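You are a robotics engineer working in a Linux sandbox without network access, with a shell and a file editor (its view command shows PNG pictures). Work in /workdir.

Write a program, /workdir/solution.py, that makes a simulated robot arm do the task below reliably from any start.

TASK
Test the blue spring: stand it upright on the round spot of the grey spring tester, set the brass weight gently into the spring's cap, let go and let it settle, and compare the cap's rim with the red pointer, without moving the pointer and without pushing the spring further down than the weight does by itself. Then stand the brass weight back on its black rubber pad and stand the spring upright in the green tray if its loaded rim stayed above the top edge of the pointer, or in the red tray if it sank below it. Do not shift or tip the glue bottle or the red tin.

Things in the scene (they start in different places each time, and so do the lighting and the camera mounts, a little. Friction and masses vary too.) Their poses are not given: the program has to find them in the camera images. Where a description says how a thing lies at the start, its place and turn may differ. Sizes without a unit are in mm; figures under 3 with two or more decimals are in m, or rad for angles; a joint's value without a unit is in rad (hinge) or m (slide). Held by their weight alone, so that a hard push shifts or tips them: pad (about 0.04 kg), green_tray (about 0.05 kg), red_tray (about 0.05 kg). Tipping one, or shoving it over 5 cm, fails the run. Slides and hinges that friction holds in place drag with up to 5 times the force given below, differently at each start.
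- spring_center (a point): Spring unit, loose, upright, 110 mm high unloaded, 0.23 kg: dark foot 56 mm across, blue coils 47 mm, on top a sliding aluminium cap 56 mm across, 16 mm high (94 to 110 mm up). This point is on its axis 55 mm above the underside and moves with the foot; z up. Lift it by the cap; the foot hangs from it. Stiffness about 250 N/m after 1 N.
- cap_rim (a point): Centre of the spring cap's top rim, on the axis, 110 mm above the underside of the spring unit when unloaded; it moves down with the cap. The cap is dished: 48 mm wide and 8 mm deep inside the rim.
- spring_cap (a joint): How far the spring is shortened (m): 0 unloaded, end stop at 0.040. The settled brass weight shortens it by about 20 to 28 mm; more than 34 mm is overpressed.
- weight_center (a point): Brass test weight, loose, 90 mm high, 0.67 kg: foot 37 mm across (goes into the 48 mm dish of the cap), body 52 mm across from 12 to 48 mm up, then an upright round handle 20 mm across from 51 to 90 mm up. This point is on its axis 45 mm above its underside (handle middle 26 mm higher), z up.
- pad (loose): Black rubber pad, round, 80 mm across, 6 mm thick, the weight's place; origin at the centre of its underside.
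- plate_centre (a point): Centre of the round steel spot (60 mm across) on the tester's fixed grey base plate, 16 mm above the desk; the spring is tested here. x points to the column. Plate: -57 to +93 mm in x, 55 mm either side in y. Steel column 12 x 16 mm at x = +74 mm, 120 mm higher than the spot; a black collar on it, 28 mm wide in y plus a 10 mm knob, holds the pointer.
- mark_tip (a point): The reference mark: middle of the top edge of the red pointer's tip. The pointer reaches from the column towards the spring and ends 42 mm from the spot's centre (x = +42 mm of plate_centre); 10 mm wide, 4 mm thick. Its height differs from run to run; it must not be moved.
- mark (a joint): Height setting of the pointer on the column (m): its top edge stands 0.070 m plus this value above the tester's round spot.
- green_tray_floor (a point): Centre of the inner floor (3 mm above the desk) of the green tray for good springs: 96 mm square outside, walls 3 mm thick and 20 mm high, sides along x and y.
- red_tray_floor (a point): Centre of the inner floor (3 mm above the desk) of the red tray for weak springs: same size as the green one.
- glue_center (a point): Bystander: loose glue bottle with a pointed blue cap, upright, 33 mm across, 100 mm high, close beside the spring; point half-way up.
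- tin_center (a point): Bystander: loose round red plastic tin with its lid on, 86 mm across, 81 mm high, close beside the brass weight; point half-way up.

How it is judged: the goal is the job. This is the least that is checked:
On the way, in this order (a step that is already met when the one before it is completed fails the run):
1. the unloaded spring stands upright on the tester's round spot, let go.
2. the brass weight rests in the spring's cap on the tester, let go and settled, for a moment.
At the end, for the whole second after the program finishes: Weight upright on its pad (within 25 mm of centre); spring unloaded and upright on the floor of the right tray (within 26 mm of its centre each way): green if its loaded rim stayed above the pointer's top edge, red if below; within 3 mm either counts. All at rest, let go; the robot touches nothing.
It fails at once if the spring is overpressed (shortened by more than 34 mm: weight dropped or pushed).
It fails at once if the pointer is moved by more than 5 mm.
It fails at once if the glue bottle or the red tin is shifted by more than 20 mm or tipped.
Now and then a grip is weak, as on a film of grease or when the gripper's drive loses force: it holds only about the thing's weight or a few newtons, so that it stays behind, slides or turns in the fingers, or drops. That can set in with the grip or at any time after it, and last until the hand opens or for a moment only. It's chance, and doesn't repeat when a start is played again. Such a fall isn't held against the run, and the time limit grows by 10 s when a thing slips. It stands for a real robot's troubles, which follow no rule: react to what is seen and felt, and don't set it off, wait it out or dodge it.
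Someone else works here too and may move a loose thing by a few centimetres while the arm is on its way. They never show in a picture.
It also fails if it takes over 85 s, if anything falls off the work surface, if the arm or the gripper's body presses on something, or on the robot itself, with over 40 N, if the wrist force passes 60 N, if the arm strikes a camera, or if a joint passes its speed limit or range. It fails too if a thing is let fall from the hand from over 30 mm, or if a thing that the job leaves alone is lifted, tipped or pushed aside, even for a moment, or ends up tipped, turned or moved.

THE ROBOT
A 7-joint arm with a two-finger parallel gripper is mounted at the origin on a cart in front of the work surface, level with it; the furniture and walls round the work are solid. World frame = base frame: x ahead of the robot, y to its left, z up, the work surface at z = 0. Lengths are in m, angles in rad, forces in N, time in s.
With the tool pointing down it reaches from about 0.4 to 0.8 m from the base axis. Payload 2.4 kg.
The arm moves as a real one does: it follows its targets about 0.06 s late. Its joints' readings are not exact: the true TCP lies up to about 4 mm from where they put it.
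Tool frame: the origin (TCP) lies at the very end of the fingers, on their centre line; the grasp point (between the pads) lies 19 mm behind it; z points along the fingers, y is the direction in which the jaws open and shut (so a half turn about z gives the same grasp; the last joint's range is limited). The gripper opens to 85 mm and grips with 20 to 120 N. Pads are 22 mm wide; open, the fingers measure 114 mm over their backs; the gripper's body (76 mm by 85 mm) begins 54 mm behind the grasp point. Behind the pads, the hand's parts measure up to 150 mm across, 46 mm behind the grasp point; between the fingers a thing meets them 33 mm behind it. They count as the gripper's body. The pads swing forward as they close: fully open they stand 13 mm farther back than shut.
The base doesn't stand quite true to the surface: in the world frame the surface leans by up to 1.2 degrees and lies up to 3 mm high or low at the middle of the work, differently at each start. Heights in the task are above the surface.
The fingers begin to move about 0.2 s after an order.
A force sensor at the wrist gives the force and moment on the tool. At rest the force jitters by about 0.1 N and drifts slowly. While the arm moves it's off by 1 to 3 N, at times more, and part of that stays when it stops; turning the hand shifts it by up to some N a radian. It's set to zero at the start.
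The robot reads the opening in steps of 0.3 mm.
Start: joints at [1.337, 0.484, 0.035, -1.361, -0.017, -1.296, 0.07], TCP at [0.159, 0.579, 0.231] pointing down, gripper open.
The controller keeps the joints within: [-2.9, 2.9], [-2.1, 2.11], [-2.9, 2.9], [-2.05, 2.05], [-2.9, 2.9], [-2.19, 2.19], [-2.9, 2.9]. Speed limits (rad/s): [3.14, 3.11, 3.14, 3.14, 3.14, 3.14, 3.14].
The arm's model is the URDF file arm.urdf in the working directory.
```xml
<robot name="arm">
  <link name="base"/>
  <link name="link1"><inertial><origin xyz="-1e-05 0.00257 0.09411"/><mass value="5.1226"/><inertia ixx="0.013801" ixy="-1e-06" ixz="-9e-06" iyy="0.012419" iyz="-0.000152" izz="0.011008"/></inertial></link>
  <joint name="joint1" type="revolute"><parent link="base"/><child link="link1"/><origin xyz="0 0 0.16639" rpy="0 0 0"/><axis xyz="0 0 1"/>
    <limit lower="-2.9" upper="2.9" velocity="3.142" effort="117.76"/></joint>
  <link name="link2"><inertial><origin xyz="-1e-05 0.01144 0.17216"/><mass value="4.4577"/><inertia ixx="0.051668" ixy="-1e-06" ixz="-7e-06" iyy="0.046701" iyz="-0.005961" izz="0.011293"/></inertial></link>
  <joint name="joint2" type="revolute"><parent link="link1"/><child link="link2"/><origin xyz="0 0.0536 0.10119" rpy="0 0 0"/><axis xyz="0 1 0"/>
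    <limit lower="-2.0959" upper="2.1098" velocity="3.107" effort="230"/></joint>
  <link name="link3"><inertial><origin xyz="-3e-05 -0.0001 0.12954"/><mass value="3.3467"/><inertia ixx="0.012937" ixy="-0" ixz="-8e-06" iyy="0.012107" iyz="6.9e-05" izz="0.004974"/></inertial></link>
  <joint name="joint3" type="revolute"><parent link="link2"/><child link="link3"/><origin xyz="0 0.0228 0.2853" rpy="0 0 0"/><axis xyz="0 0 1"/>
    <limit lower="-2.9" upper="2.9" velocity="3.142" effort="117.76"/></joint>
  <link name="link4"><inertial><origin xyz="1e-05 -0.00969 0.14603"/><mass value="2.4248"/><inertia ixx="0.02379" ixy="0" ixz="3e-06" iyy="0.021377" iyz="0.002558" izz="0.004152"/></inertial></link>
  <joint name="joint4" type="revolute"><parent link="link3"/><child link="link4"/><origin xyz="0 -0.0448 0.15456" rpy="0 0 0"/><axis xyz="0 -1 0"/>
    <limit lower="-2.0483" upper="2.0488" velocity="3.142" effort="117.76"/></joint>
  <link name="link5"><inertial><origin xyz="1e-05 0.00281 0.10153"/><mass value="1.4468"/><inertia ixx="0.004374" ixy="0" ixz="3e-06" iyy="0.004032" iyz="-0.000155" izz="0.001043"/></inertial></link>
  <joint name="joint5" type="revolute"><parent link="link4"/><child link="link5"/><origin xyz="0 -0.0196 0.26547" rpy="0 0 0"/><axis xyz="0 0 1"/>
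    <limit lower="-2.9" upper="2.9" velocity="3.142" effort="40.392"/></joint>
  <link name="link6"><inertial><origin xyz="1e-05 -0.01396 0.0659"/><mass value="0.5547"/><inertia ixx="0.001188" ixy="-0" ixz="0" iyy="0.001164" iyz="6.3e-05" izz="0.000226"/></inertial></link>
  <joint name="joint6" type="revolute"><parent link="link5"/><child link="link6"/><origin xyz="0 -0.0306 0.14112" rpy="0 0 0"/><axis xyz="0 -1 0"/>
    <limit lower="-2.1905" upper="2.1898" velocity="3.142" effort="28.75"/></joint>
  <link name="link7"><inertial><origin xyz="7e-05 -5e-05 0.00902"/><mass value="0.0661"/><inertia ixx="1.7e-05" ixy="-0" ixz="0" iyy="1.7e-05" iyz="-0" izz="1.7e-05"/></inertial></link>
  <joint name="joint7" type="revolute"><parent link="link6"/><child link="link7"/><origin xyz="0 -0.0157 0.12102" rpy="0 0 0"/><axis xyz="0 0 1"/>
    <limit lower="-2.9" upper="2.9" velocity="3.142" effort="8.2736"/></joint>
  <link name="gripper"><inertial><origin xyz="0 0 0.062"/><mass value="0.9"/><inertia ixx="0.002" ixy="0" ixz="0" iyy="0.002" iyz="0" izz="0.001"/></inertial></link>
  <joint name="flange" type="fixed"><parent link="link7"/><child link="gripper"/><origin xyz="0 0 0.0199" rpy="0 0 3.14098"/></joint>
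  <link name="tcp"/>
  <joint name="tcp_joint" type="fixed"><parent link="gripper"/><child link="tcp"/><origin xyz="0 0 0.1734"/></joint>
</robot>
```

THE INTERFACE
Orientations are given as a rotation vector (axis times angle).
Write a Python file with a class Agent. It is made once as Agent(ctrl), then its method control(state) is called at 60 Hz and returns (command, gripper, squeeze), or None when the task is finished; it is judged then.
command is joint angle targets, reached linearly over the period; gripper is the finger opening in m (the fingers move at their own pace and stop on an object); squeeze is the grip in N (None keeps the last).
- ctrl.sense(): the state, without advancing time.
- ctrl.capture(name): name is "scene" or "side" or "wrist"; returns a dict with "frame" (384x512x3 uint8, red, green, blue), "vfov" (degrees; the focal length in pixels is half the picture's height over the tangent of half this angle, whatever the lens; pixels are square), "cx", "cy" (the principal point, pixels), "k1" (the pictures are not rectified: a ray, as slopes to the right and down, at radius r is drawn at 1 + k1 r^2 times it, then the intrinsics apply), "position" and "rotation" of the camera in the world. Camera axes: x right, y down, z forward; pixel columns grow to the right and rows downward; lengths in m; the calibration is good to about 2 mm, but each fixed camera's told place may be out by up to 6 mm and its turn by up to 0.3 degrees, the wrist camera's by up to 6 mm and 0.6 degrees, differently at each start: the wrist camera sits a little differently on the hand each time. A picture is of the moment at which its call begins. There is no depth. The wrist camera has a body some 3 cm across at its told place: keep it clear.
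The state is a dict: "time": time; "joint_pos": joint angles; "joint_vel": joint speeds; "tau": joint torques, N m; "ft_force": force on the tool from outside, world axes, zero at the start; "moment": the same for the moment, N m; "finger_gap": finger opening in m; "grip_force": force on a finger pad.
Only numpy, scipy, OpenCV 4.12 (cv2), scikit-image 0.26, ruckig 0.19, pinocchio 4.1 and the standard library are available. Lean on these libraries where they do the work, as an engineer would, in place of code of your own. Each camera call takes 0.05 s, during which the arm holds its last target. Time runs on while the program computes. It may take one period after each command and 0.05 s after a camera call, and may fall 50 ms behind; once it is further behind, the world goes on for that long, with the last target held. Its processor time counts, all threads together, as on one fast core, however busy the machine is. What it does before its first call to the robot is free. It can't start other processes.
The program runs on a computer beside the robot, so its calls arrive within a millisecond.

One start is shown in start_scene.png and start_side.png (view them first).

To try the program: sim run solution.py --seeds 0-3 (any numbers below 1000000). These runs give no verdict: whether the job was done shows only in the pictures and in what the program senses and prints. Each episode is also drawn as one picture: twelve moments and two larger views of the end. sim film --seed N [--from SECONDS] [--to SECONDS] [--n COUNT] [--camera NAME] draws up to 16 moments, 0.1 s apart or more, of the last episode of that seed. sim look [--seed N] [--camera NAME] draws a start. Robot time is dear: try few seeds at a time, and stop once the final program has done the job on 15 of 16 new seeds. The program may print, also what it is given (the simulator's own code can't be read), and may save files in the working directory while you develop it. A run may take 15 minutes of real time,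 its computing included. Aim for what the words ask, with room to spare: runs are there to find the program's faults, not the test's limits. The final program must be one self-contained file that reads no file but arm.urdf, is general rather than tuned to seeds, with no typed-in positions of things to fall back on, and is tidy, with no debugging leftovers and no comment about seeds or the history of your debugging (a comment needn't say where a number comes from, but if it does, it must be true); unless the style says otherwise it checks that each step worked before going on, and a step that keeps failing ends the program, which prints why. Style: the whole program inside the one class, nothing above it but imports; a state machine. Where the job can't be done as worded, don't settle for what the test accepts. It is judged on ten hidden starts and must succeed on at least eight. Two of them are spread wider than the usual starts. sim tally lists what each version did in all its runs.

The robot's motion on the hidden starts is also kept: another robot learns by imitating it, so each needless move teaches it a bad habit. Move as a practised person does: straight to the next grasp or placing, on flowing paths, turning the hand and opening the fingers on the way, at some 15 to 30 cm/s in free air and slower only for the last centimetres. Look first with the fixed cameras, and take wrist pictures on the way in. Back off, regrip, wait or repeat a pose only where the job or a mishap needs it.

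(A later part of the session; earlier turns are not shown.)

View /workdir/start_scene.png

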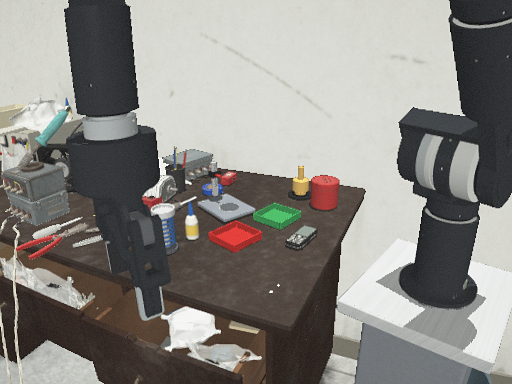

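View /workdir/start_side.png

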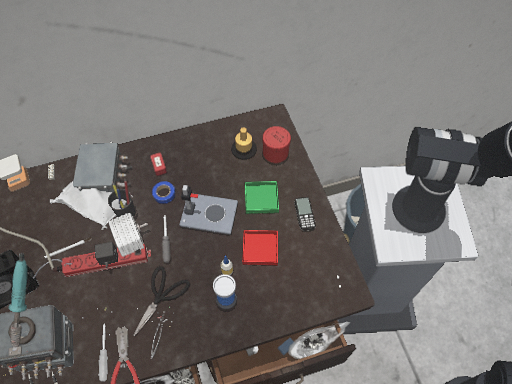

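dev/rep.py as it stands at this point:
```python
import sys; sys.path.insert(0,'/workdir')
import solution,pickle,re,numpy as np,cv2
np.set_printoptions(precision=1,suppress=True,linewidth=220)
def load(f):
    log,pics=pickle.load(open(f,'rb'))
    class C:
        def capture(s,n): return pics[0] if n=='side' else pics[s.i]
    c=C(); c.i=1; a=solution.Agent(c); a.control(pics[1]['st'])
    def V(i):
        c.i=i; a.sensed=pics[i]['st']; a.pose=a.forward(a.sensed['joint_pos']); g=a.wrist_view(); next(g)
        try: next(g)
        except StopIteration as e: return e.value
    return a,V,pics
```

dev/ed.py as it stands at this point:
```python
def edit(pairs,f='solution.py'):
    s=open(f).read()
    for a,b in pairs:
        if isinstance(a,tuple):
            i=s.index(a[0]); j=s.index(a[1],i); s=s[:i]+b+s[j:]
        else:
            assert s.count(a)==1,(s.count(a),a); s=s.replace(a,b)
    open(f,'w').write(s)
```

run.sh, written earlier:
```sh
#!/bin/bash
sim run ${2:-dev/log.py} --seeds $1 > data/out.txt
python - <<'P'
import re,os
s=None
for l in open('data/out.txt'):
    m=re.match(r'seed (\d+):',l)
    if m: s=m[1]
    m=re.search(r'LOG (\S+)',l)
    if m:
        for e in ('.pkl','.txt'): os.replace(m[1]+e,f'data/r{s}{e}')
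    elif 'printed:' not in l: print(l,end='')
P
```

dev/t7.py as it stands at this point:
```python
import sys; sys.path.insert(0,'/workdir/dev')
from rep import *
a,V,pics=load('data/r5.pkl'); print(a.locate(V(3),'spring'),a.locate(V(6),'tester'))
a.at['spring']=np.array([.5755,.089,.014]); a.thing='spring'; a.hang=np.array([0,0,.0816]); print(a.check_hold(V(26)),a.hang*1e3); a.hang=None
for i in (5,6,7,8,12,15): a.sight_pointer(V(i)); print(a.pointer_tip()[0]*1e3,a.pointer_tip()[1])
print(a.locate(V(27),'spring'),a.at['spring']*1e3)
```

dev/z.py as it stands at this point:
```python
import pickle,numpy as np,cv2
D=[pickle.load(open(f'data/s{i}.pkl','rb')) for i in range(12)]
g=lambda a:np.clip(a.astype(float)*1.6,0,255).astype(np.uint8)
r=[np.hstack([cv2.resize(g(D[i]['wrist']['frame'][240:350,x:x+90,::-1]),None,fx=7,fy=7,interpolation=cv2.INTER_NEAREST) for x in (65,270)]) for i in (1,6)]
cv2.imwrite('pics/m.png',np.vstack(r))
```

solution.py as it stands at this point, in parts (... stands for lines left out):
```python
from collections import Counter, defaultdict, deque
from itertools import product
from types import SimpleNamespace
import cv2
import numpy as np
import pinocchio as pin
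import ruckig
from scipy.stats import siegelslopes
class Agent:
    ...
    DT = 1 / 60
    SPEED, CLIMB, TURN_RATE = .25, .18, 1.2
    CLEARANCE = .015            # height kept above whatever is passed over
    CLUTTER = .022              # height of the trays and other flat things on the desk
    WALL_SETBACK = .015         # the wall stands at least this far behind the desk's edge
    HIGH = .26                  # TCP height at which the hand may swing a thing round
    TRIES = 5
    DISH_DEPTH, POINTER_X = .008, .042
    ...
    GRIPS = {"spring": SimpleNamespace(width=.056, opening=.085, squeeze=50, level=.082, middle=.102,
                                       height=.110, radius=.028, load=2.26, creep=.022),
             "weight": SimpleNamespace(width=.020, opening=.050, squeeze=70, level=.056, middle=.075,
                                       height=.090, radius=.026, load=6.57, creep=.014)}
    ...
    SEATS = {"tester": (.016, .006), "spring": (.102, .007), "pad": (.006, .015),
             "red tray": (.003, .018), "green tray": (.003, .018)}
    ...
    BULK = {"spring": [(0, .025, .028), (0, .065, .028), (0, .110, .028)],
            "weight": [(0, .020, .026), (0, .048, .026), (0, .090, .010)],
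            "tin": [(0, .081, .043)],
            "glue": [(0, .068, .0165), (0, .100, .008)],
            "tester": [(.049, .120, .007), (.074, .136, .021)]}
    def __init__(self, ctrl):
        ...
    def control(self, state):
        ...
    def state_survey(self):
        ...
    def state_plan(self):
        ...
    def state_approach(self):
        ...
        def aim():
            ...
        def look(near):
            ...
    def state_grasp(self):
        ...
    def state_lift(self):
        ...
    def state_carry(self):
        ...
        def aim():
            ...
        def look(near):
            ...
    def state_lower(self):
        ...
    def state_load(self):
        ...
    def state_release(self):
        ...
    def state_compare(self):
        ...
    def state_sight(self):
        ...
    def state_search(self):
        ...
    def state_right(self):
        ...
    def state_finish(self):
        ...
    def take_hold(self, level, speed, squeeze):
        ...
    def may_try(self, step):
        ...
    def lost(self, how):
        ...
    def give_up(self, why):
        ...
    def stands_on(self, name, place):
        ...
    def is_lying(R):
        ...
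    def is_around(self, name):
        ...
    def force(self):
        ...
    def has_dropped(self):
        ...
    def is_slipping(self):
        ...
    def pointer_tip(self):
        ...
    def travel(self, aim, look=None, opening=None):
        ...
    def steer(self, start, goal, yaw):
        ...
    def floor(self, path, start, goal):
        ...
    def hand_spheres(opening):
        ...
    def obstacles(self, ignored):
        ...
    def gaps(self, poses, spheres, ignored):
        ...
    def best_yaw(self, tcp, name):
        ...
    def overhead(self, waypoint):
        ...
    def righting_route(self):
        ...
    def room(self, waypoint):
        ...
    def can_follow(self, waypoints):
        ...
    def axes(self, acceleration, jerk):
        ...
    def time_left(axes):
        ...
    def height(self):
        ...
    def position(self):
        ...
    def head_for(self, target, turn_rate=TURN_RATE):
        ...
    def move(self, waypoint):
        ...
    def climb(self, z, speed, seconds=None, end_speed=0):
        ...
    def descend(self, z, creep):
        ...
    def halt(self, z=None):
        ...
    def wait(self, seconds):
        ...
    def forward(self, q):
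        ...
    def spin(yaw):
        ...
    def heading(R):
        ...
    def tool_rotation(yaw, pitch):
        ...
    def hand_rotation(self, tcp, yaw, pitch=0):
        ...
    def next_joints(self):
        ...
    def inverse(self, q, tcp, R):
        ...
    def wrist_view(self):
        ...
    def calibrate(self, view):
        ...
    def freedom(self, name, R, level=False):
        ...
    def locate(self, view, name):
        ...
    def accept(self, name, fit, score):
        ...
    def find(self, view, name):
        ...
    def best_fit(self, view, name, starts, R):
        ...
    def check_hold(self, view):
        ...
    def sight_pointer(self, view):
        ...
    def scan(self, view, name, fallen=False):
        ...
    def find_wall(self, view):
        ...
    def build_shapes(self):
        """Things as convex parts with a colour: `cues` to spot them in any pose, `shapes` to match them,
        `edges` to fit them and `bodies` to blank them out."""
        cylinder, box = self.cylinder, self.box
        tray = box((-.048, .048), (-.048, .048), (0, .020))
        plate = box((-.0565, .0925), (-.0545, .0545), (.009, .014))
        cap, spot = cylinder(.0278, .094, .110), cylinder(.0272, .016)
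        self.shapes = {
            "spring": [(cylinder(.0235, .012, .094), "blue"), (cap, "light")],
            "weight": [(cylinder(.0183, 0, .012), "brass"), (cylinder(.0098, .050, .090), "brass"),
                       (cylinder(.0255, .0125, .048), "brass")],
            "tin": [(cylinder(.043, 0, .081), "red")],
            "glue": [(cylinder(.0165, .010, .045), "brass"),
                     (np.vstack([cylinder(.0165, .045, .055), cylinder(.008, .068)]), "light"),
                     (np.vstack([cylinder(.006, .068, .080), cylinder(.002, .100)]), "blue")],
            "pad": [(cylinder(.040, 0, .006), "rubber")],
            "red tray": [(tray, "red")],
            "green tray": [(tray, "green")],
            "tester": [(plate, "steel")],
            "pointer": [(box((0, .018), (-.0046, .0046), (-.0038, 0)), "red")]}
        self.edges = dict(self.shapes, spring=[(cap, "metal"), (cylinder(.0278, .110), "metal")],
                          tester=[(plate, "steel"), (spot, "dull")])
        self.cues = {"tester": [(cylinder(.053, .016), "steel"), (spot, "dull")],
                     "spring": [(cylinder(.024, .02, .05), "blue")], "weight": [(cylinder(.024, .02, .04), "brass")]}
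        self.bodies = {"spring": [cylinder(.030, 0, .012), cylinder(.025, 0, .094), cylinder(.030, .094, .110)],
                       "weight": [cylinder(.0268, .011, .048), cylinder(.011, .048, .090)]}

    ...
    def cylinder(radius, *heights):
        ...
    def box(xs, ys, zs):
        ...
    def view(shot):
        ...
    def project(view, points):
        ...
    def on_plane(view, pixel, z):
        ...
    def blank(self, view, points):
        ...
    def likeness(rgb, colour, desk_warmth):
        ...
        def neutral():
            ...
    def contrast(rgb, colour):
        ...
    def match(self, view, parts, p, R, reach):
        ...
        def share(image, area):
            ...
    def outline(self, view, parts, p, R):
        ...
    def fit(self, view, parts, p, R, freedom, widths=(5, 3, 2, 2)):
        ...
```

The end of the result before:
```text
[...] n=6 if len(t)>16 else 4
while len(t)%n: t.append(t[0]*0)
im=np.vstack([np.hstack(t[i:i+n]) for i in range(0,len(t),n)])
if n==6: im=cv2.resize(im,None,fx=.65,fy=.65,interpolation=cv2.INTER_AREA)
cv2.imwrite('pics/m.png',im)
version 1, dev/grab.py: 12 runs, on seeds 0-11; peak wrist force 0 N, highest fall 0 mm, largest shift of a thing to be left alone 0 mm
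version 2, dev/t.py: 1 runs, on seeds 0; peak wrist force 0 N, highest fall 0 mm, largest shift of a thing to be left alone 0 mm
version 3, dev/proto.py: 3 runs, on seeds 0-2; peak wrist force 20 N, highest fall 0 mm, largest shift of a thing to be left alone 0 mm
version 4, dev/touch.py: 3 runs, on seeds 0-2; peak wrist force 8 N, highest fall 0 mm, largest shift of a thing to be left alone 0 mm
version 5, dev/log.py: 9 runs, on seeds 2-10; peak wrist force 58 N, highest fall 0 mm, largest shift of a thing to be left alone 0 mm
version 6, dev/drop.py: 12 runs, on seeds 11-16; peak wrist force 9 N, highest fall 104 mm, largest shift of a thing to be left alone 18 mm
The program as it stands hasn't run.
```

```bash
cd /workdir && cat -n solution.py | sed -n 728,820p; python dev/t8.py
```

```text
   728	        return view
   729	
   730	    def calibrate(self, view):
   731	        """Measure how far the open pads seem to lie from where they are: the wrist camera's mounting error."""
   732	        half, R, p = self.sensed["finger_gap"] / 2, self.pose.rotation, self.pose.translation
   733	        face = ((.011, (-.0515, -.0205)), (.0095, (-.0165,)), (.006, (-.0143,)))
   734	        pads = [(np.vstack([self.box((-w, w), (s * half, s * (half + .0012)), z) for w, z in face]), "black")
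   735	                for s in (-1, 1)]
   736	        fit = self.fit(view, pads, self.match(view, pads[:1], p, R, .012)[1], R, [.005] * 6, (6, 4, 2, 2))
   737	        if fit.support > .5:
   738	            self.camera_shift = R.T @ (fit.p - p)
   739	
   740	    def freedom(self, name, R, level=False):
   741	        """How far a fit may shift and turn a thing."""
   742	        if self.is_lying(R):
   743	            return [.005, .005, .001, .02, .02, .15]
   744	        tilt = .012 if name == "weight" and not level else 1e-4
   745	        return [.005, .005, 1e-5 if level else .004, tilt, tilt, .1 if name.endswith(("tester", "tray")) else 1e-4]
   746	
   747	    def locate(self, view, name):
   748	        """Update a thing's place from a wrist picture; False if it is not clearly seen."""
   749	        fixed = name in ("tester", "glue", "tin")
   750	        p, R = self.at[name], self.turned[name]
   751	        score, found = self.match(view, self.shapes[name], p, R, .025 if fixed else .06)
   752	        if score < .45:
   753	            return False
   754	        if np.linalg.norm(found - p) > .015:
   755	            found = self.match(view, self.shapes[name], found, R, .01)[1]
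   756	        if name in ("glue", "tin"):
   757	            self.at[name] = found
   758	            return True
   759	        ray = (view.p - found) / (view.p - found)[2]
   760	        starts = [found + ray * rise for rise in (0, .007, -.007)]
   761	        fit = self.best_fit(view, name, [p] + starts if np.linalg.norm(found - p) < .004 else starts, R)
   762	        return self.accept(name, fit, score)
   763	
   764	    def accept(self, name, fit, score):
   765	        """Take a fit as the thing's place if colours and edges agree well enough."""
   766	        lying = self.is_lying(fit.R)
   767	        if fit.count < 30 or fit.support + score < (1.05 if lying else 1.3) or fit.support < (.35 if lying else .55):
   768	            return False
   769	        self.at[name], self.turned[name] = fit.p, fit.R if lying else self.spin(self.heading(fit.R))
   770	        return True
   771	
   772	    def find(self, view, name):
   773	        """Look for a thing anywhere in the picture; spring and weight may have fallen over."""
   774	        if name == "weight":
   775	            self.at[name], self.turned[name] = self.at["spring"] + [0, 0, .078], np.eye(3)
   776	            if self.locate(view, name) and self.stands_on(name, "spring"):
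   777	                return True
   778	        hits = self.scan(view, name, fallen=name in self.GRIPS)
   779	        hits = [self.match(view, self.shapes[name], p, R, .015) + (R,) for _, p, R in hits[:4]]
   780	        fit, score = max(((self.best_fit(view, name, [p], R), score) for score, p, R in hits),
   781	                         key=lambda pair: pair[0].support + pair[1])
   782	        return self.accept(name, fit, score)
   783	
   784	    def best_fit(self, view, name, starts, R):
   785	        """Fit from each starting place in turn, until nearly the whole outline finds its edge."""
   786	        fits = []
   787	        for p in starts:
   788	            parts = (self.shapes if self.is_lying(R) else self.edges)[name]
   789	            fits.append(self.fit(view, parts, p, R, self.freedom(name, R)))
   790	            if fits[-1].support > .82:
   791	                break
   792	        return max(fits, key=lambda fit: fit.support)
   793	
   794	    def check_hold(self, view):
   795	        """Measure where the held thing hangs and blank it out; False if it is not seen in the hand."""
   796	        name, R = self.thing, self.pose.rotation @ np.diag([1., -1, -1])
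   797	        starts = [self.pose.act(self.hang + [0, 0, slid]) for slid in (0, -.004, .005, .010, .016, .022, .028)]
   798	        fit = self.best_fit(view, name, starts, R)
   799	        held = fit.support > .7
   800	        if held:
   801	            self.hang = self.pose.actInv(fit.p)
   802	        for points in self.bodies[name]:
   803	            self.blank(view, points @ R.T + self.pose.act(self.hang))
   804	        return held
   805	
   806	    def sight_pointer(self, view):
   807	        """Note the ray to the pointer relative to the plate in the same picture, so that camera errors cancel."""
   808	        place, R, parts = self.at["tester"], self.turned["tester"], self.shapes["pointer"]
   809	        tip, doubt = self.pointer_tip()
   810	        score, p = self.match(view, parts, place + tip, R, .010 if doubt < .003 else .025)
   811	        self.blank(view, self.box((.015, .040), (-.012, .012), (-.006, .002)) @ R.T + p)
   812	        pointer = self.fit(view, parts, p, R, [.005, .005, .02, 1e-4, 1e-4, 1e-4], (3, 2, 2))
   813	        self.blank(view, self.box((.060, .090), (-.024, .016), (.016, .136)) @ R.T + place)
   814	        if self.stands_on("spring", "tester"):
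   815	            self.blank(view, self.cylinder(.031, 0, .115) + self.at["spring"])
   816	        plate = self.fit(view, self.edges["tester"], place, R, self.freedom("tester", R), (4, 2, 2))
   817	        if score > .45 and pointer.support > .75 and pointer.count >= 18 and plate.support > .6 and plate.count >= 50:
   818	            self.sightings.append((view.p - plate.p, (pointer.p - view.p) / np.linalg.norm(pointer.p - view.p)))
   819	
   820	    def scan(self, view, name, fallen=False):
      spring 0.88 0.82 73
11 side spring True [470.1 144.6  -1.9] [0. 0. 1.] 0.19s
      weight 0.16 0.22 15
11 side weight False [470.1 144.6  76.1] [0. 0. 1.] 0.22s
      pad 0.61 0.24 12
11 side pad False [ 542.8 -310.    -0. ] [0. 0. 1.] 0.04s
      green tray 0.88 0.93 80
11 side green tray True [458.5 -24.7  -0.1] [0. 0. 1.] 0.05s
      spring 0.89 0.94 216
11 wrist spring True [460.4 145.2  -5.4] [ 0. -0.  1.] 0.31s
      weight 0.94 0.99 111
11 wrist weight True [ 530.8 -310.8    1.3] [ 0. -0.  1.] 0.18s
      pad 0.48 0.74 74
11 wrist pad False [ 542.8 -310.    -0. ] [0. 0. 1.] 0.06s
      green tray 0.88 1.00 120
11 wrist green tray True [449.4 -25.   -1.3] [0. 0. 1.] 0.17s
      spring 0.66 0.61 60
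12 side spring True [443.5  82.3  28.2] [ 0.7  0.7 -0. ] 0.28s
      weight 0.85 0.97 57
12 side weight True [515.5  94.4  26.3] [ 1.  -0.2  0. ] 0.10s
      pad 0.74 0.57 28
12 side pad False [ 578.4 -241.3    0. ] [0. 0. 1.] 0.04s
      green tray 0.89 1.00 81
12 side green tray True [ 406.  -149.6    1.3] [0. 0. 1.] 0.05s
      spring 0.54 0.51 107
12 wrist spring False [615.3 235.4  -0. ] [ 0.7  0.7 -0. ] 0.51s
      weight 0.85 0.97 148
12 wrist weight True [511.2  87.8  26.3] [ 1.  -0.2  0. ] 0.14s
      pad 0.94 1.00 120
12 wrist pad True [ 570.2 -241.6   -3.7] [0. 0. 1.] 0.07s
      green tray 0.75 1.00 68
12 wrist green tray True [ 404.2 -146.1    1.6] [0. 0. 1.] 0.15s
   ROUTE weight [array([578.8,  76.7,  15.5, 170.7,  30. ]), array([ 560.9, -247.9,   70.7,   34.3,  -59.7])] 0.15346415600000007
   ROUTE spring [array([691.4, 303.3, -13.3,  41.7,  -0. ]), array([543.4, -71.3, 118.3,  48.7,  90.2])] 0.30599250099999953
      spring 0.83 0.81 65
13 side spring True [591.2 -81.4  -2.1] [0. 0. 1.] 0.12s
      weight 0.48 0.45 20
13 side weight False [591.2 -81.4  75.9] [0. 0. 1.] 0.09s
      pad 0.65 0.21 9
13 side pad False [ 621.7 -230.7    0. ] [0. 0. 1.] 0.04s
      green tray 0.88 1.00 89
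13 side green tray True [429.2  24.6  -0. ] [0. 0. 1.] 0.05s
      spring 0.77 0.85 203
13 wrist spring True [593.5 -67.3  13.5] [0. 0. 1.] 0.47s
      weight 0.79 1.00 101
13 wrist weight True [ 626.2 -223.9    3.7] [0. 0. 1.] 0.17s
      pad 0.73 0.20 12
13 wrist pad False [ 621.7 -230.7    0. ] [0. 0. 1.] 0.07s
      green tray 0.86 1.00 96
13 wrist green tray True [434.5  28.   -1. ] [0. 0. 1.] 0.14s
      spring 0.82 0.80 66
14 side spring True [607.6  20.9  -2.1] [0. 0. 1.] 0.12s
      weight 0.84 0.95 57
14 side weight True [562.9 141.6  23.7] [ 0.6  0.8 -0. ] 0.10s
      pad 0.91 1.00 63
14 side pad True [630.9 300.2  -3. ] [ 0. -0.  1.] 0.04s
      green tray 0.96 1.00 82
14 side green tray True [ 468.7 -113.3    0.1] [ 0. -0.  1.] 0.05s
      spring 0.72 0.87 209
14 wrist spring True [599.7  35.2  14.1] [0. 0. 1.] 0.42s
      weight 0.84 0.94 151
14 wrist weight True [560.1 142.3  24. ] [ 0.6  0.8 -0. ] 0.13s
      pad 0.81 0.94 60
14 wrist pad True [624.4 305.3  -4.9] [0. 0. 1.] 0.08s
      green tray 0.80 1.00 56
14 wrist green tray True [ 461.4 -109.8   -1.6] [ 0. -0.  1.] 0.16s
   ROUTE weight None 0.0620523939999984
      spring 0.79 0.71 62
15 side spring True [554.  103.7  -4.6] [ 0. -0.  1.] 0.30s
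      weight 0.22 0.23 16
15 side weight False [554.  103.7  73.4] [0. 0. 1.] 0.19s
      pad 0.61 0.23 11
15 side pad False [ 636.4 -278.4   -0. ] [0. 0. 1.] 0.04s
      green tray 0.96 1.00 89
15 side green tray True [450.8  45.   -2.5] [ 0. -0.  1.] 0.05s
      spring 0.85 0.97 226
15 wrist spring True [554.5 104.3  -0.3] [ 0. -0.  1.] 0.42s
      weight 0.86 0.98 110
15 wrist weight True [ 637.3 -279.4   -1.5] [ 0. -0.  1.] 0.28s
      pad 0.25 0.61 19
15 wrist pad False [ 636.4 -278.4   -0. ] [0. 0. 1.] 0.07s
      green tray 0.97 0.99 119
15 wrist green tray True [452.1  43.    1.8] [ 0. -0.  1.] 0.13s
      spring 0.77 0.73 60
16 side spring True [603.5  -4.9  -0.9] [0. 0. 1.] 0.12s
      weight 0.75 0.69 25
      weight 0.87 1.00 50
16 side weight True [549.1 -97.6  25.3] [-0.2  1.   0. ] 0.11s
      pad 0.76 0.74 35
16 side pad True [ 532.9 -314.    -0.4] [ 0. -0.  1.] 0.04s
      green tray 0.91 0.96 76
16 side green tray True [ 354.8 -191.2    0.9] [0. 0. 1.] 0.05s
      spring 0.28 0.35 50
16 wrist spring False [632.1 330.5   0. ] [0. 0. 1.] 0.39s
      weight 0.85 0.92 121
16 wrist weight True [541.7 -90.6  25.7] [-0.2  1.   0. ] 0.18s
      pad 0.63 0.10 7
16 wrist pad False [ 533.7 -320.7   -0. ] [ 0. -0.  1.] 0.09s
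      green tray 0.80 0.83 85
16 wrist green tray True [ 349.2 -183.2    4. ] [0. 0. 1.] 0.17s
   ROUTE weight [array([530.8, -25.6,  17.5,  99.5, -45. ]), array([ 542.7, -320.1,   71.7,    3.4,   44.3])] 0.06916549199999977
```

```bash
cd /workdir && cat > dev/t9.py <<'E'
import sys,time; sys.path.insert(0,'/workdir/dev')
from rep import *
a,V,pics=load('data/r14.pkl'); k=[i for i,p in enumerate(pics) if p['tag']=='search'][-2:]
w=V(k[0]); a.locate(w,'tester'); a.find(w,'spring'); a.find(w,'weight'); a.find(w,'pad')
for n in a.at: print(n,a.at[n]*1e3)
a.thing='weight'; a.seat=a.at['pad']+[0,0,.006]; a.q=np.array(a.sensed['joint_pos']); a.across.input.current_position=[*a.pose.translation[:2],a.heading(a.pose.rotation),0]; a.upward.input.current_position=[a.pose.translation[2]]
o=a.room; seen=set()
def room(wp):
    r=o(wp); k=tuple((wp*[1e3,1e3,1e3,57.3,57.3]).round())
    if k not in seen and wp[2]<.05: print(k,round(r*1e3,1))
    seen.add(k); return r
a.room=room
c=a.can_follow; a.can_follow=lambda w:(print('cf',[x*[1e3,1e3,1e3,57.3,57.3] for x in (w[2],w[5])],c(w)),c(w))[1]
print(a.righting_route())
cv2.imwrite('pics/m.png',np.hstack([pics[k[0]]['frame'],pics[k[1]]['frame']])[:,:,::-1])
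E
python dev/t9.py | sed 's/np.float64//g'
```

View /workdir/pics/m.png

```text
spring [599.7  35.2  14.1]
weight [560.1 142.3  24. ]
tin [535.5 273.5  -0. ]
red tray [458.2 157.2   0. ]
green tray [ 468.6 -113.2    0. ]
tester [600.3  36.7  -2.4]
glue [ 557.4 -211.9   -0. ]
pad [624.4 305.3  -4.9]
((601.0), (194.0), (15.0), (-128.0), (45.0)) -8.1
((601.0), (194.0), (15.0), (52.0), (-45.0)) -8.1
((603.0), (196.0), (13.0), (-128.0), (30.0)) -11.0
((603.0), (196.0), (13.0), (52.0), (-30.0)) -11.0
((600.0), (193.0), (16.0), (-128.0), (55.0)) -5.9
((600.0), (193.0), (16.0), (52.0), (-55.0)) -5.9
((605.0), (198.0), (11.0), (-128.0), (15.0)) -12.1
((605.0), (198.0), (11.0), (52.0), (-15.0)) -12.1
((607.0), (201.0), (11.0), (-128.0), (0.0)) -10.7
((607.0), (201.0), (11.0), (52.0), (-0.0)) -10.7
None
```

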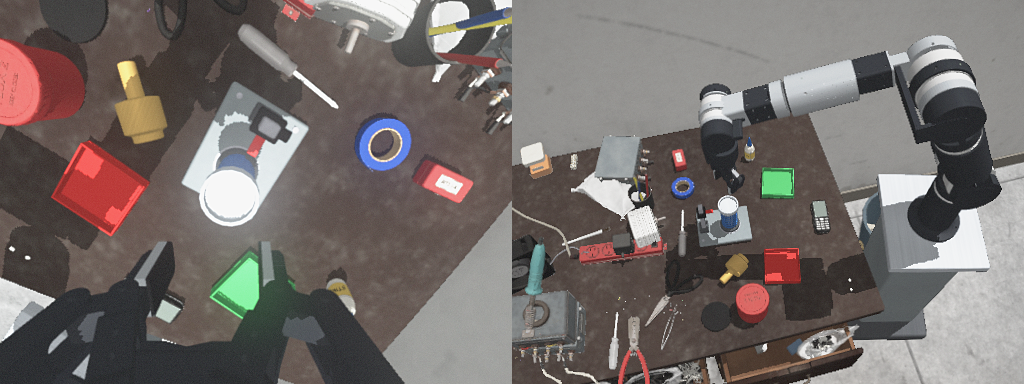

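```bash
cd /workdir && python - <<'E'
import sys; sys.path.insert(0,'dev')
from ed import edit
edit([("(1.05 if lying else 1.3)","(.95 if lying else 1.3)"),
("""            self.at[name], self.turned[name] = self.at["spring"] + [0, 0, .078], np.eye(3)
            if self.locate(view, name) and self.stands_on(name, "spring"):
                return True
""","""            known = self.at[name], self.turned[name]
            self.at[name], self.turned[name] = self.at["spring"] + [0, 0, .078], np.eye(3)
            if self.locate(view, name) and self.stands_on(name, "spring"):
                return True
            self.at[name], self.turned[name] = known
""")])
E
dev/run.sh 0; cat data/r0.txt
```

```text
seed 0: ran (25.05 s, 0.17 s of it while the program computed)
  peaks (forces smoothed over 0.04 s; joint_speed as a share of its limit): {'wrist_N': 8.73, 'joint_speed': 0.25}
    spring shortened by 24.4 mm, rim -9.6 mm from the pointer: red tray
seed 0 drawn, picture: /workdir/pics/film_41_0.png
1 run
0.00 [1] approach spring tester [158.7 578.5 230.6] yaw 75 F [0. 0. 0.]
2.05 [2]   locate spring True [553.  322.5   1.8] d [ 0.  -2.7  1.8] m0.93 f0.99/237
2.05 [2]   locate glue True [635.8 340.3   0. ] d [ 0.5 -2.3  0. ] m0.80 
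2.40 [3]   locate spring True [552.6 322.9   2.8] d [-0.3  0.4  1. ] m0.89 f0.97/234
2.47 [3] grasp spring tester [550.9 321.7 130.6] yaw 45 F [ 0.7 -0.9 -0.7]
3.35 [3] lift spring tester [552.8 322.9  84.5] yaw 45 F [ 0.2 -0.4  0.6]
3.65 [4]   hold True [-0.4 -0.5 82.2] f0.96/156
3.65 [4] carry spring tester [550.5 321.6  97.6] yaw 45 F [-0.8 -0.4 -5. ]
5.13 [5]   hold True [-0.6 -0.4 82.3] f0.96/156
5.13 [5]   locate tester True [581.9 -69.   -0.9] d [ 1.  -3.3 -0.9] m0.88 f0.95/190
5.13 [5]   sight True [ 42.2 -10.5 112.6] 6.10 m0.96 f0.99/177
5.52 [6]   hold True [-0.6 -0.5 82.4] f0.95/154
5.52 [6]   locate tester True [582.  -68.5  -0.5] d [0.1 0.5 0.4] m0.74 f0.86/126
5.52 [6]   sight True [ 41.7 -11.9 110.7] 1.07 m0.84 f0.97/116
5.72 [6] lower spring tester [580.8 -70.4 119.3] yaw 17 F [ 0.8 -0.9 -2. ]
6.68 [6] release spring tester [583.3 -68.9  95.5] yaw 16 F [ 0.8 -0.1  0.8]
7.07 [7]   locate spring True [583.3 -68.9  14.8] d [ 0.7 -0.4  1.6] m0.89 f0.95/227
7.07 [7]   sight True [ 41.6 -12.  110.7] 0.90 m0.93 f0.94/59
7.07 [7] approach weight spring [582.6 -68.9  95.6] yaw 16 F [-0. -0.  0.]
8.12 [8]   locate weight True [ 529.6 -269.9    4.7] d [ 2.7 -0.8 -1.3] m0.93 f1.00/99
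8.12 [8]   locate tin True [ 430.9 -250.8    0. ] d [ 1.2 -4.3  0. ] m0.60 
8.47 [9]   locate weight True [ 529.3 -270.3    4.7] d [-0.2 -0.4 -0. ] m0.93 f0.99/126
8.60 [9] grasp weight spring [ 530.4 -271.1  112.4] yaw 16 F [ 0.5 -0.6 -0.4]
9.50 [9] lift weight spring [ 529.3 -270.8   60.3] yaw 16 F [-0.  -0.6 -0.7]
9.80 [10]   hold True [-0.2 -0.4 57.1] f1.00/75
9.80 [10] carry weight spring [ 526.6 -268.5   73.1] yaw 16 F [-0.5  0.5 -8.5]
10.62 [11]   hold True [-0.3 -0.5 57.3] f0.96/72
10.62 [11]   locate spring True [583.4 -68.1  16.8] d [0.1 0.8 2.1] m0.84 f0.96/230
10.62 [11]   sight True [ 41.8 -11.8 111.3] 0.59 m0.91 f1.00/64
10.98 [12]   hold True [-0.5 -0.6 57.5] f0.97/73
10.98 [12]   locate spring True [583.1 -68.2  14.4] d [-0.3 -0.1 -2.4] m0.65 f0.89/127
10.98 [12] load weight spring [576.9 -77.4 200.5] yaw 16 F [ 0.6  0.8 -6.8]
13.18 [12] release weight spring [583.7 -68.7 152.7] yaw 16 F [ 0.   0.7 -0.5]
13.55 [13]   locate weight True [583.  -68.   93.3] d [-0.   0.2 -1.9] m0.89 f1.00/137
13.55 [13] compare weight pad [583.7 -68.8 152.7] yaw 16 F [ 0.  0. -0.]
14.42 [14]   locate weight True [583.  -68.   93.2] d [ 0.   0.  -0.1] m0.91 f0.99/139
14.42 [14]   sight True [ 41.7 -11.8 111.3] 0.59 m0.93 f0.99/80
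14.42 [14] grasp weight pad [583.7 -68.7 152.7] yaw 16 F [ 0.1 -0.2 -0.1]
14.93 [14] lift weight pad [583.7 -68.7 152.8] yaw 16 F [ 0.2 -0.3 -0.2]
15.23 [15]   hold True [-0.6 -1.  60.9] f0.99/75
15.23 [15] carry weight pad [581.9 -68.6 165.3] yaw 16 F [ 0.7  0.1 -7.2]
16.05 [16]   hold True [-0.4 -0.8 60.6] f1.00/76
16.05 [16]   locate pad True [ 524.8 -271.6   -6.8] d [-2.1 -2.5 -6.8] m0.90 f0.99/117
16.55 [17]   hold True [-0.3 -0.8 60.7] f1.00/76
16.55 [17]   locate pad True [ 525.1 -271.2   -6.1] d [0.3 0.4 0.8] m0.83 f0.99/81
16.55 [17] lower weight pad [ 525.  -273.3  116.3] yaw 16 F [-0.7 -0.6 -6.5]
17.68 [17] release weight pad [ 526.1 -272.3   63.4] yaw 16 F [-0.8  1.   5.6]
18.07 [18]   locate weight True [ 525.7 -271.3    4. ] d [0.1 0.3 1.3] m0.93 f0.99/131
18.07 [18] approach spring red tray [ 526.  -272.4   63.1] yaw 16 F [ 0.  0. -0.]
18.95 [19]   locate spring True [583.4 -68.2  16.2] d [0.4 0.  1.7] m0.86 f0.91/219
18.95 [19]   locate glue False [635.8 340.3   0. ] d [0. 0. 0.] m0.00 
19.32 [20]   locate spring True [583.2 -68.5  14.6] d [-0.2 -0.3 -1.6] m0.82 f0.97/232
19.38 [20] grasp spring red tray [580.5 -71.1 143. ] yaw 16 F [-0.5  0.7 -0.4]
20.22 [20] lift spring red tray [582.5 -68.5  95.6] yaw 16 F [0.1 0.2 0.9]
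20.52 [21]   hold True [ 0.5 -0.4 81.8] f0.96/156
20.52 [21] carry spring red tray [581.9 -68.2 110.3] yaw 16 F [-0.9 -0.3 -3.5]
21.08 [22]   hold True [ 0.5 -0.4 81.7] f0.96/157
21.08 [22]   locate red tray False [ 430.  -110.4    0. ] d [0. 0. 0.] m0.25 
21.45 [23]   hold True [ 0.5 -0.4 81.7] f0.93/152
21.45 [23]   locate red tray True [ 431.5 -113.8   -0.3] d [ 1.5 -3.4 -0.3] m0.78 f1.00/76
21.53 [23] lower spring red tray [ 431.4 -107.7  123.1] yaw 14 F [-1.7  0.2 -2.1]
22.75 [23] release spring red tray [ 431.5 -114.4   82. ] yaw 14 F [0.2 0.1 0.8]
23.13 [24]   locate spring True [ 432.3 -114.3    1.9] d [ 0.5 -0.4  1.6] m0.89 f0.95/227
23.13 [24] finish spring red tray [ 431.3 -114.3   82.1] yaw 14 F [ 0.1  0.  -0. ]
23.75 [24] None spring red tray [ 431.7 -114.4  132.9] yaw 14 F [-0.4  0.   1. ]
```

View /workdir/pics/film_41_0.png

```bash
cd /workdir && python dev/plot.py data/r0.pkl; for s in 0 2 3 4 5 6 7 8 9 10; do echo $s; grep -E "locate (pad|weight) True" data/r$s.txt | awk '{print $1,$4,$0}' | grep -oE "locate.*\] d" | sed -n '2p;5,9p' ; done
```

View /workdir/pics/g.png

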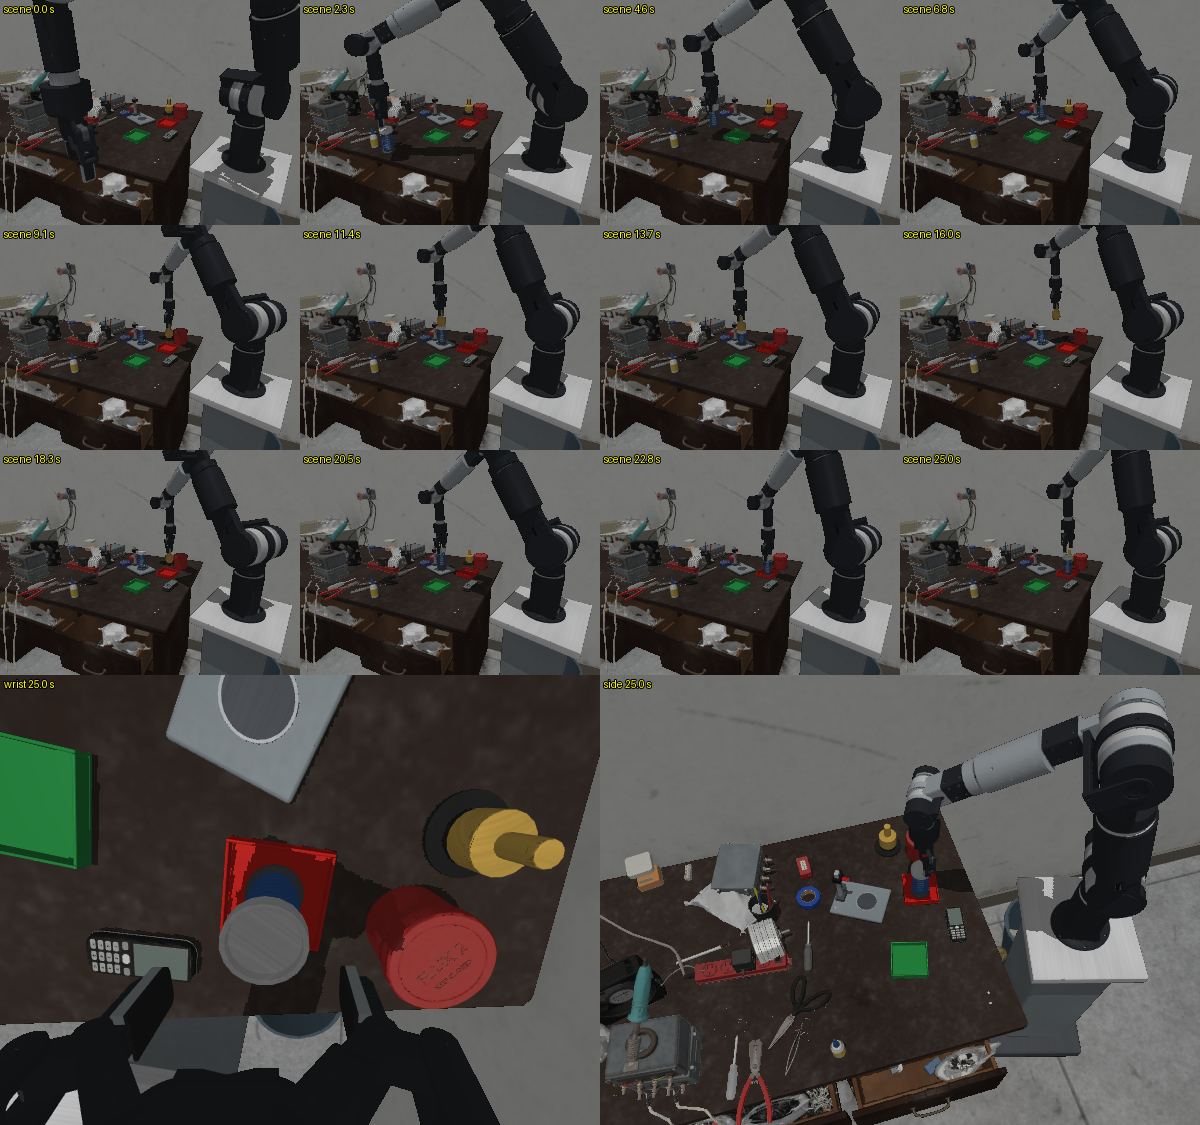

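```text
0
locate weight True [ 529.3 -270.3    4.7] d
locate pad True [ 524.8 -271.6   -6.8] d
locate pad True [ 525.1 -271.2   -6.1] d
locate weight True [ 525.7 -271.3    4. ] d
2
locate weight True [436.8 243.5   7.1] d
locate pad True [436.4 246.   -3.9] d
locate pad True [436.3 244.2  -2.6] d
locate weight True [437.  243.9   6.3] d
3
locate weight True [ 651.  -249.8    2.7] d
locate pad True [ 650.1 -249.9   -7.8] d
locate pad True [ 650.3 -249.1   -6.4] d
locate weight True [ 650.6 -249.2    2.3] d
4
locate weight True [473.8 250.4   4.3] d
locate pad True [470.  254.2  -3.2] d
locate pad True [471.3 253.2  -2.9] d
locate weight True [471.4 253.    2.4] d
5
locate weight True [634.1 253.    8.2] d
locate pad True [629.9 260.   -2.3] d
locate pad True [629.1 259.1  -2.1] d
locate weight True [629.7 259.2   7.3] d
6
locate weight True [ 453.9 -226.9    6.1] d
locate weight True [551.5  60.1  91.5] d
locate pad True [ 455.7 -229.2   -3.5] d
locate pad True [ 456.3 -227.8   -2.7] d
locate weight True [ 456.8 -228.     5.4] d
7
locate weight True [ 627.6 -262.1    3.6] d
locate pad True [ 626.8 -257.8   -7.9] d
locate pad True [ 625.9 -256.8   -7.7] d
locate weight True [ 624.9 -256.4    2.5] d
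8
locate weight True [ 593.  -284.6    3.5] d
locate pad True [ 596.4 -284.9   -5.7] d
locate pad True [ 594.1 -282.8   -5.8] d
locate weight True [ 594.2 -283.1    2.9] d
9
locate weight True [ 622.  -276.3    3.9] d
10
locate weight True [555.2 270.4   7.2] d
locate pad True [556.8 267.   -2.4] d
locate pad True [557.2 265.7  -2.5] d
locate weight True [557.4 265.9   6. ] d
```

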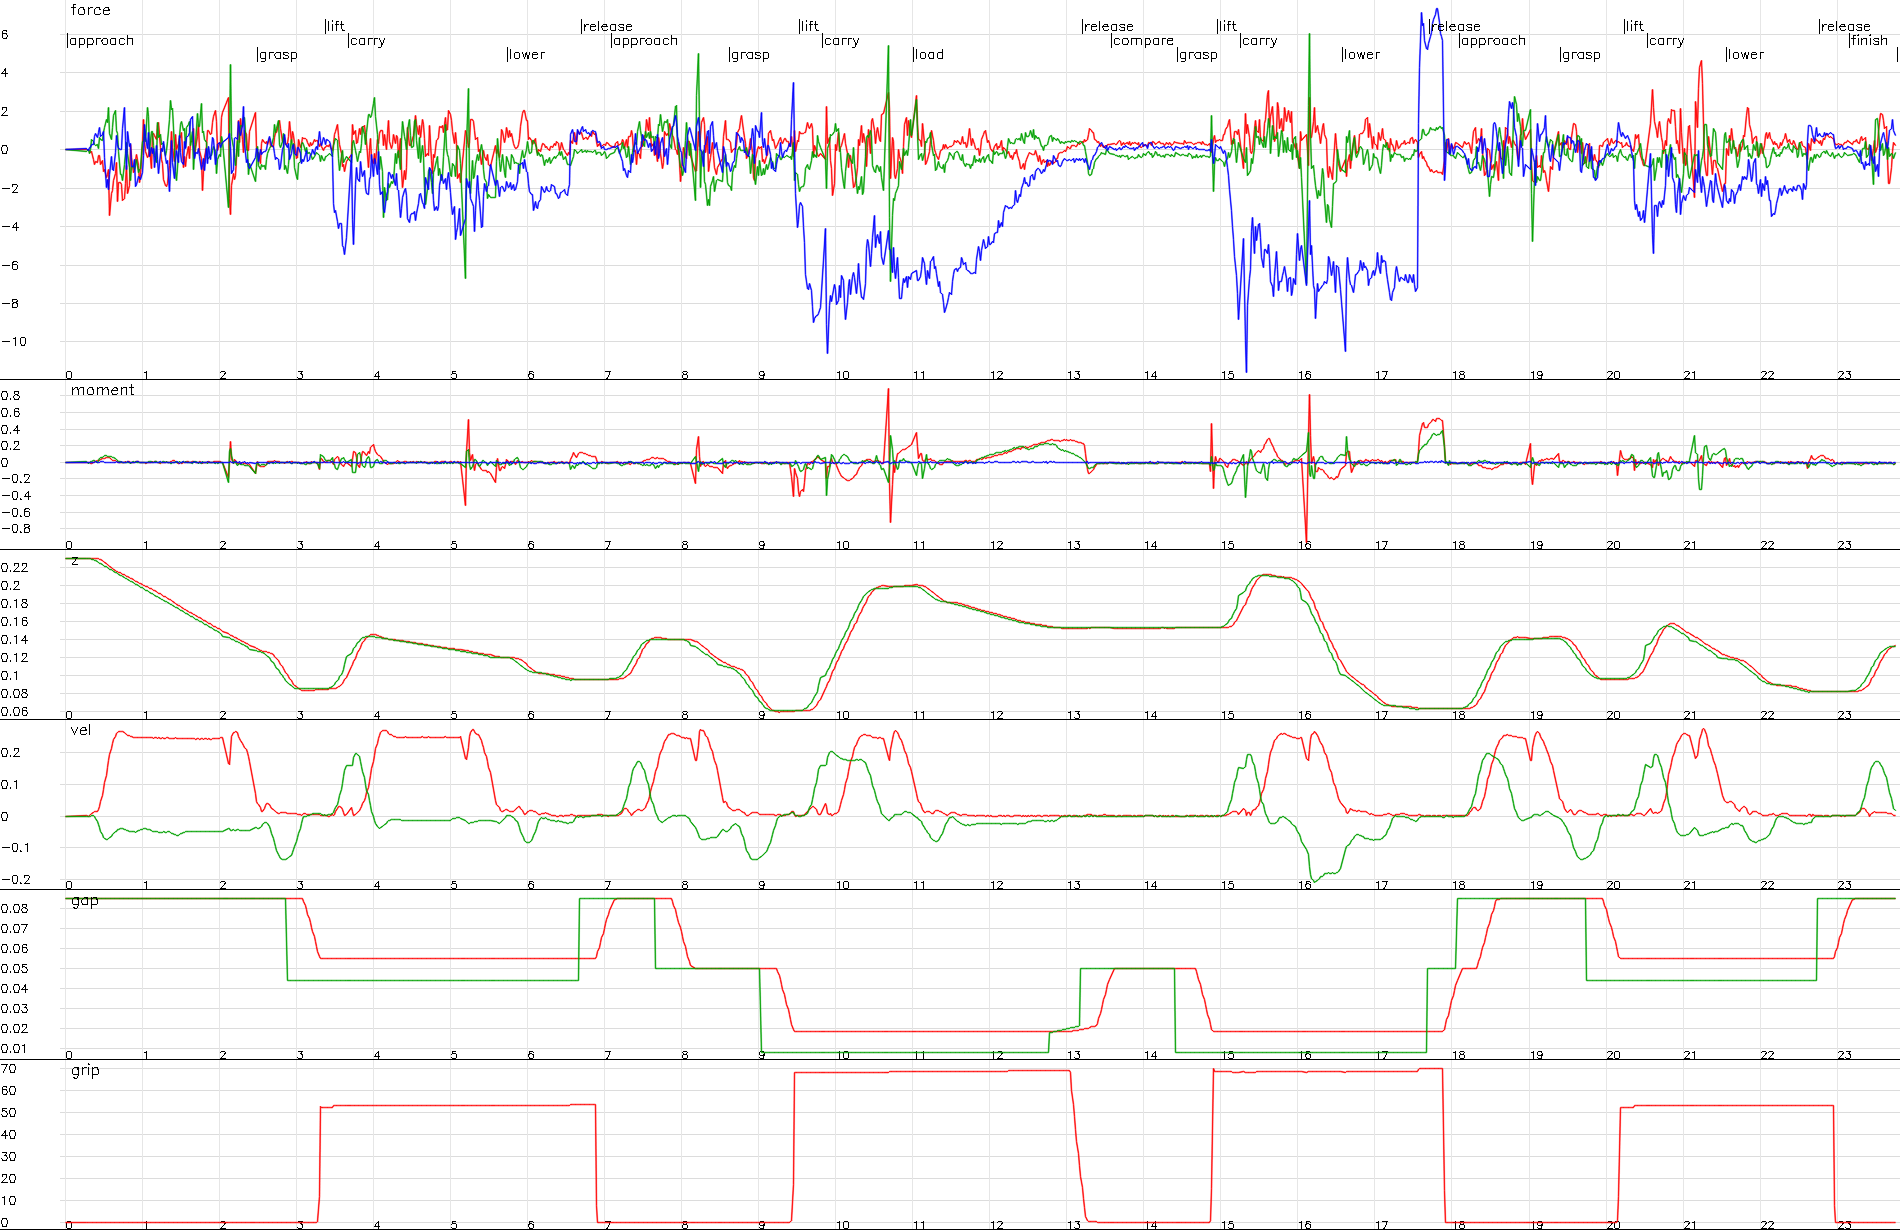

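```bash
cd /workdir && sed -i 's/cylinder(.040, 0, .006), "rubber"/cylinder(.0395, 0, .006), "rubber"/' solution.py && dev/run.sh 1-2; grep -hE "locate (pad|weight) True" data/r1.txt data/r2.txt; for s in 11 12 14 16; do cp data/r$s.pkl data/old$s.pkl; done; dev/run.sh 11-12 dev/drop.py; cat data/r12.txt
```

```text
seed 1: ran (42.29 s, 0.38 s of it while the program computed)
  peaks (forces smoothed over 0.04 s; joint_speed as a share of its limit): {'wrist_N': 8.84, 'joint_speed': 0.43}
    spring shortened by 25.4 mm, rim +5.5 mm from the pointer: green tray
    23.7 s: the spring lags in the fingers
    24.2 s: the spring stayed behind
    28.4 s: the spring lags in the fingers
    31.8 s: the spring lags in the fingers
    35.1 s: the spring lags in the fingers
    38.5 s: the spring lags in the fingers
    giving up: cannot get the spring onto the green tray
seed 2: ran (30.12 s, 0.13 s of it while the program computed)
  peaks (forces smoothed over 0.04 s; joint_speed as a share of its limit): {'wrist_N': 8.68, 'joint_speed': 0.54}; upsets: ['green_tray was moved 19 mm at 7.8 s']
    spring shortened by 24.6 mm, rim -4.3 mm from the pointer: red tray
seed 1 drawn, picture: /workdir/pics/film_43_1.png
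seed 2 drawn, picture: /workdir/pics/film_43_2.png
2 run
9.72 [8]   locate weight True [585.9 222.4   3.8] d [-3.7  5.1 -2.2] m0.86 f1.00/129
10.12 [9]   locate weight True [586.2 222.4   2. ] d [ 0.2  0.1 -1.7] m0.91 f0.98/121
15.64 [13]   locate weight True [559.5 -88.5  89.9] d [ 0.1 -0.2 -1.4] m0.87 f0.97/132
16.51 [14]   locate weight True [559.4 -88.5  89.6] d [-0.1 -0.  -0.3] m0.89 f0.99/139
18.54 [16]   locate pad True [584.9 216.7  -3.2] d [-4.8 -0.6 -3.2] m0.73 f0.98/118
18.89 [17]   locate pad True [585.4 216.9  -3.3] d [ 0.6  0.2 -0.1] m0.67 f0.98/82
20.82 [18]   locate weight True [585.8 217.    1.3] d [-0.3 -0.   0.8] m0.84 f0.91/124
25.52 [24]   locate weight True [584.1 218.4   2.1] d [-1.6  1.4  0.8] m0.49 f1.00/31
25.52 [24]   locate pad True [583.9 217.   -2.9] d [-1.6  0.1  0.4] m0.46 f0.95/54
10.98 [8]   locate weight True [437.8 243.6   9.3] d [-9.7 -4.8  3.3] m0.80 f0.99/141
11.35 [9]   locate weight True [437.1 243.7   9.2] d [-0.7  0.1 -0.1] m0.88 f0.99/130
17.00 [13]   locate weight True [ 512.4 -116.7   89.6] d [-0.1  0.1 -3. ] m0.82 f0.96/133
17.87 [14]   locate weight True [ 512.3 -116.8   89.4] d [-0.  -0.1 -0.2] m0.84 f0.96/137
20.20 [16]   locate pad True [437.3 245.7  -0.4] d [-10.3  -2.7  -0.4] m0.93 f0.93/112
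20.57 [17]   locate pad True [436.8 245.1  -0.3] d [-0.5 -0.6  0.2] m0.68 f0.99/75
22.00 [18]   locate weight True [436.6 245.    7.5] d [-0.3  0.  -0.2] m0.88 f1.00/127
seed 11: ran (34.83 s, 0.11 s of it while the program computed)
  peaks (forces smoothed over 0.04 s; joint_speed as a share of its limit): {'wrist_N': 8.75, 'joint_speed': 0.58}
    drop ('spring', 'tester') 3.85
    4.5 s: the spring dropped
    13.6 s: the weight lags in the fingers
    14.0 s: the weight stayed behind
    spring shortened by 27.0 mm, rim +9.4 mm from the pointer: green tray
seed 12: ran (14.72 s, 0.41 s of it while the program computed)
  peaks (forces smoothed over 0.04 s; joint_speed as a share of its limit): {'wrist_N': 8.65, 'joint_speed': 0.19}
    drop ('weight', 'spring') 10.78
    11.4 s: the weight dropped
    giving up: the fallen weight lies where the hand cannot right it
seed 11 drawn, picture: /workdir/pics/film_45_11.png
seed 12 drawn, picture: /workdir/pics/film_45_12.png
2 run
0.00 [1] approach spring tester [158.6 578.2 230.3] yaw 75 F [0. 0. 0.]
2.52 [2]   locate spring True [612.3 235.   -2.4] d [-3.  -0.5 -2.4] m0.82 f0.99/212
2.52 [2]   locate glue True [531.1 231.7  -0. ] d [-2.8  2.2  0. ] m0.73 
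2.85 [3]   locate spring True [612.3 235.   -2.7] d [-0.   0.  -0.3] m0.88 f0.99/238
2.85 [3] grasp spring tester [602.7 241.4 130.2] yaw 47 F [-0.1  0.1 -1.1]
3.72 [3] lift spring tester [612.3 235.1  78.9] yaw 47 F [-0.5  0.3  0.7]
4.02 [4]   hold True [-0.2 -0.3 82.1] f0.99/146
4.02 [4] carry spring tester [610.  234.1  92.1] yaw 47 F [ 0.5  0.9 -2.8]
5.27 [5]   hold True [-0.2 -0.3 82.1] f0.96/142
5.27 [5]   locate tester True [534.2 -81.7   0.9] d [-4.3  3.5  0.9] m0.74 f0.86/110
5.27 [5]   sight True [41.5 -6.9 96.7] 7.20 m0.73 f0.93/109
6.65 [6]   hold True [-0.3 -0.4 82.2] f0.89/132
6.65 [6]   locate tester True [534.9 -81.3   0.6] d [ 0.7  0.4 -0.3] m0.79 f0.93/132
6.65 [6]   sight True [41.4 -6.3 97.6] 1.30 m0.76 f0.90/101
6.65 [6] lower spring tester [533.8 -82.9 141. ] yaw 20 F [ 0.1 -0.1 -1.9]
7.72 [6] release spring tester [535.4 -81.7  96.4] yaw 20 F [-0.5 -0.   0.9]
8.10 [7]   locate spring True [534.7 -81.8  15. ] d [-0.3 -0.3  0.8] m0.84 f0.92/220
8.10 [7]   sight True [41.2 -6.3 97.7] 1.26 m0.91 f0.97/59
8.10 [7] approach weight spring [535.3 -81.5  96.5] yaw 20 F [-0.1  0.   0. ]
8.95 [8]   locate weight True [ 575.  -230.8   10.4] d [-3.3 10.4  4.4] m0.69 f0.98/125
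8.95 [8]   locate tin False [ 478.6 -274.1    0. ] d [0. 0. 0.] m0.35 
9.27 [9]   locate weight True [ 575.4 -231.4   10.3] d [ 0.4 -0.6 -0.1] m0.85 f0.98/120
9.42 [9] grasp weight spring [ 573.2 -231.3  117.9] yaw 18 F [-0.4  0.  -0.8]
10.33 [9] lift weight spring [ 575.1 -231.4   65.6] yaw 18 F [ 0.4 -0.  -1.4]
10.63 [10]   hold True [ 0.3  0.1 56.4] f1.00/82
10.63 [10] carry weight spring [ 573.  -230.1   78.8] yaw 18 F [-0.7  0.  -8.9]
11.03 [11]   hold True [ 0.   0.2 57.7] f1.00/77
11.23 [12]   hold False [ 0.   0.2 57.7] f0.11/10
11.23 [12]   locate spring True [535.6 -81.1  16.4] d [0.9 0.7 1.3] m0.88 f0.93/224
11.23 [12]   sight True [41.4 -6.3 97.9] 0.75 m0.85 f0.86/57
11.32 [13]   hold False [ 0.   0.2 57.7] f0.01/1
11.38 [13] search weight spring [ 553.6 -136.   210.2] yaw 18 F [-0.2  2.3  0.1]
12.32 [15]   locate spring False [535.6 -81.1  16.4] d [0. 0. 0.] m0.15 
12.32 [15]   locate weight False [ 554.1 -136.3  152.5] d [0. 0. 0.] m0.21 
12.32 [15]   locate weight False [494.3  79.2  78.2] d [0. 0. 0.] m0.00 
12.32 [15]   locate pad True [ 571.2 -239.6    0.1] d [-7.2  1.6  0.1] m0.92 f1.00/119
12.32 [15] right weight pad [540.4 -81.  220.5] yaw 17 F [ 0.   0.1 -0.1]
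13.32 [16]   locate weight True [514.3 -89.   19.6] d [ 0.4 -2.5 -7.1] m0.81 f0.41/78
13.32 [16] None weight pad [485.8 -53.3 176.7] yaw 15 F [ 0.1  0.2 -0.1]
```

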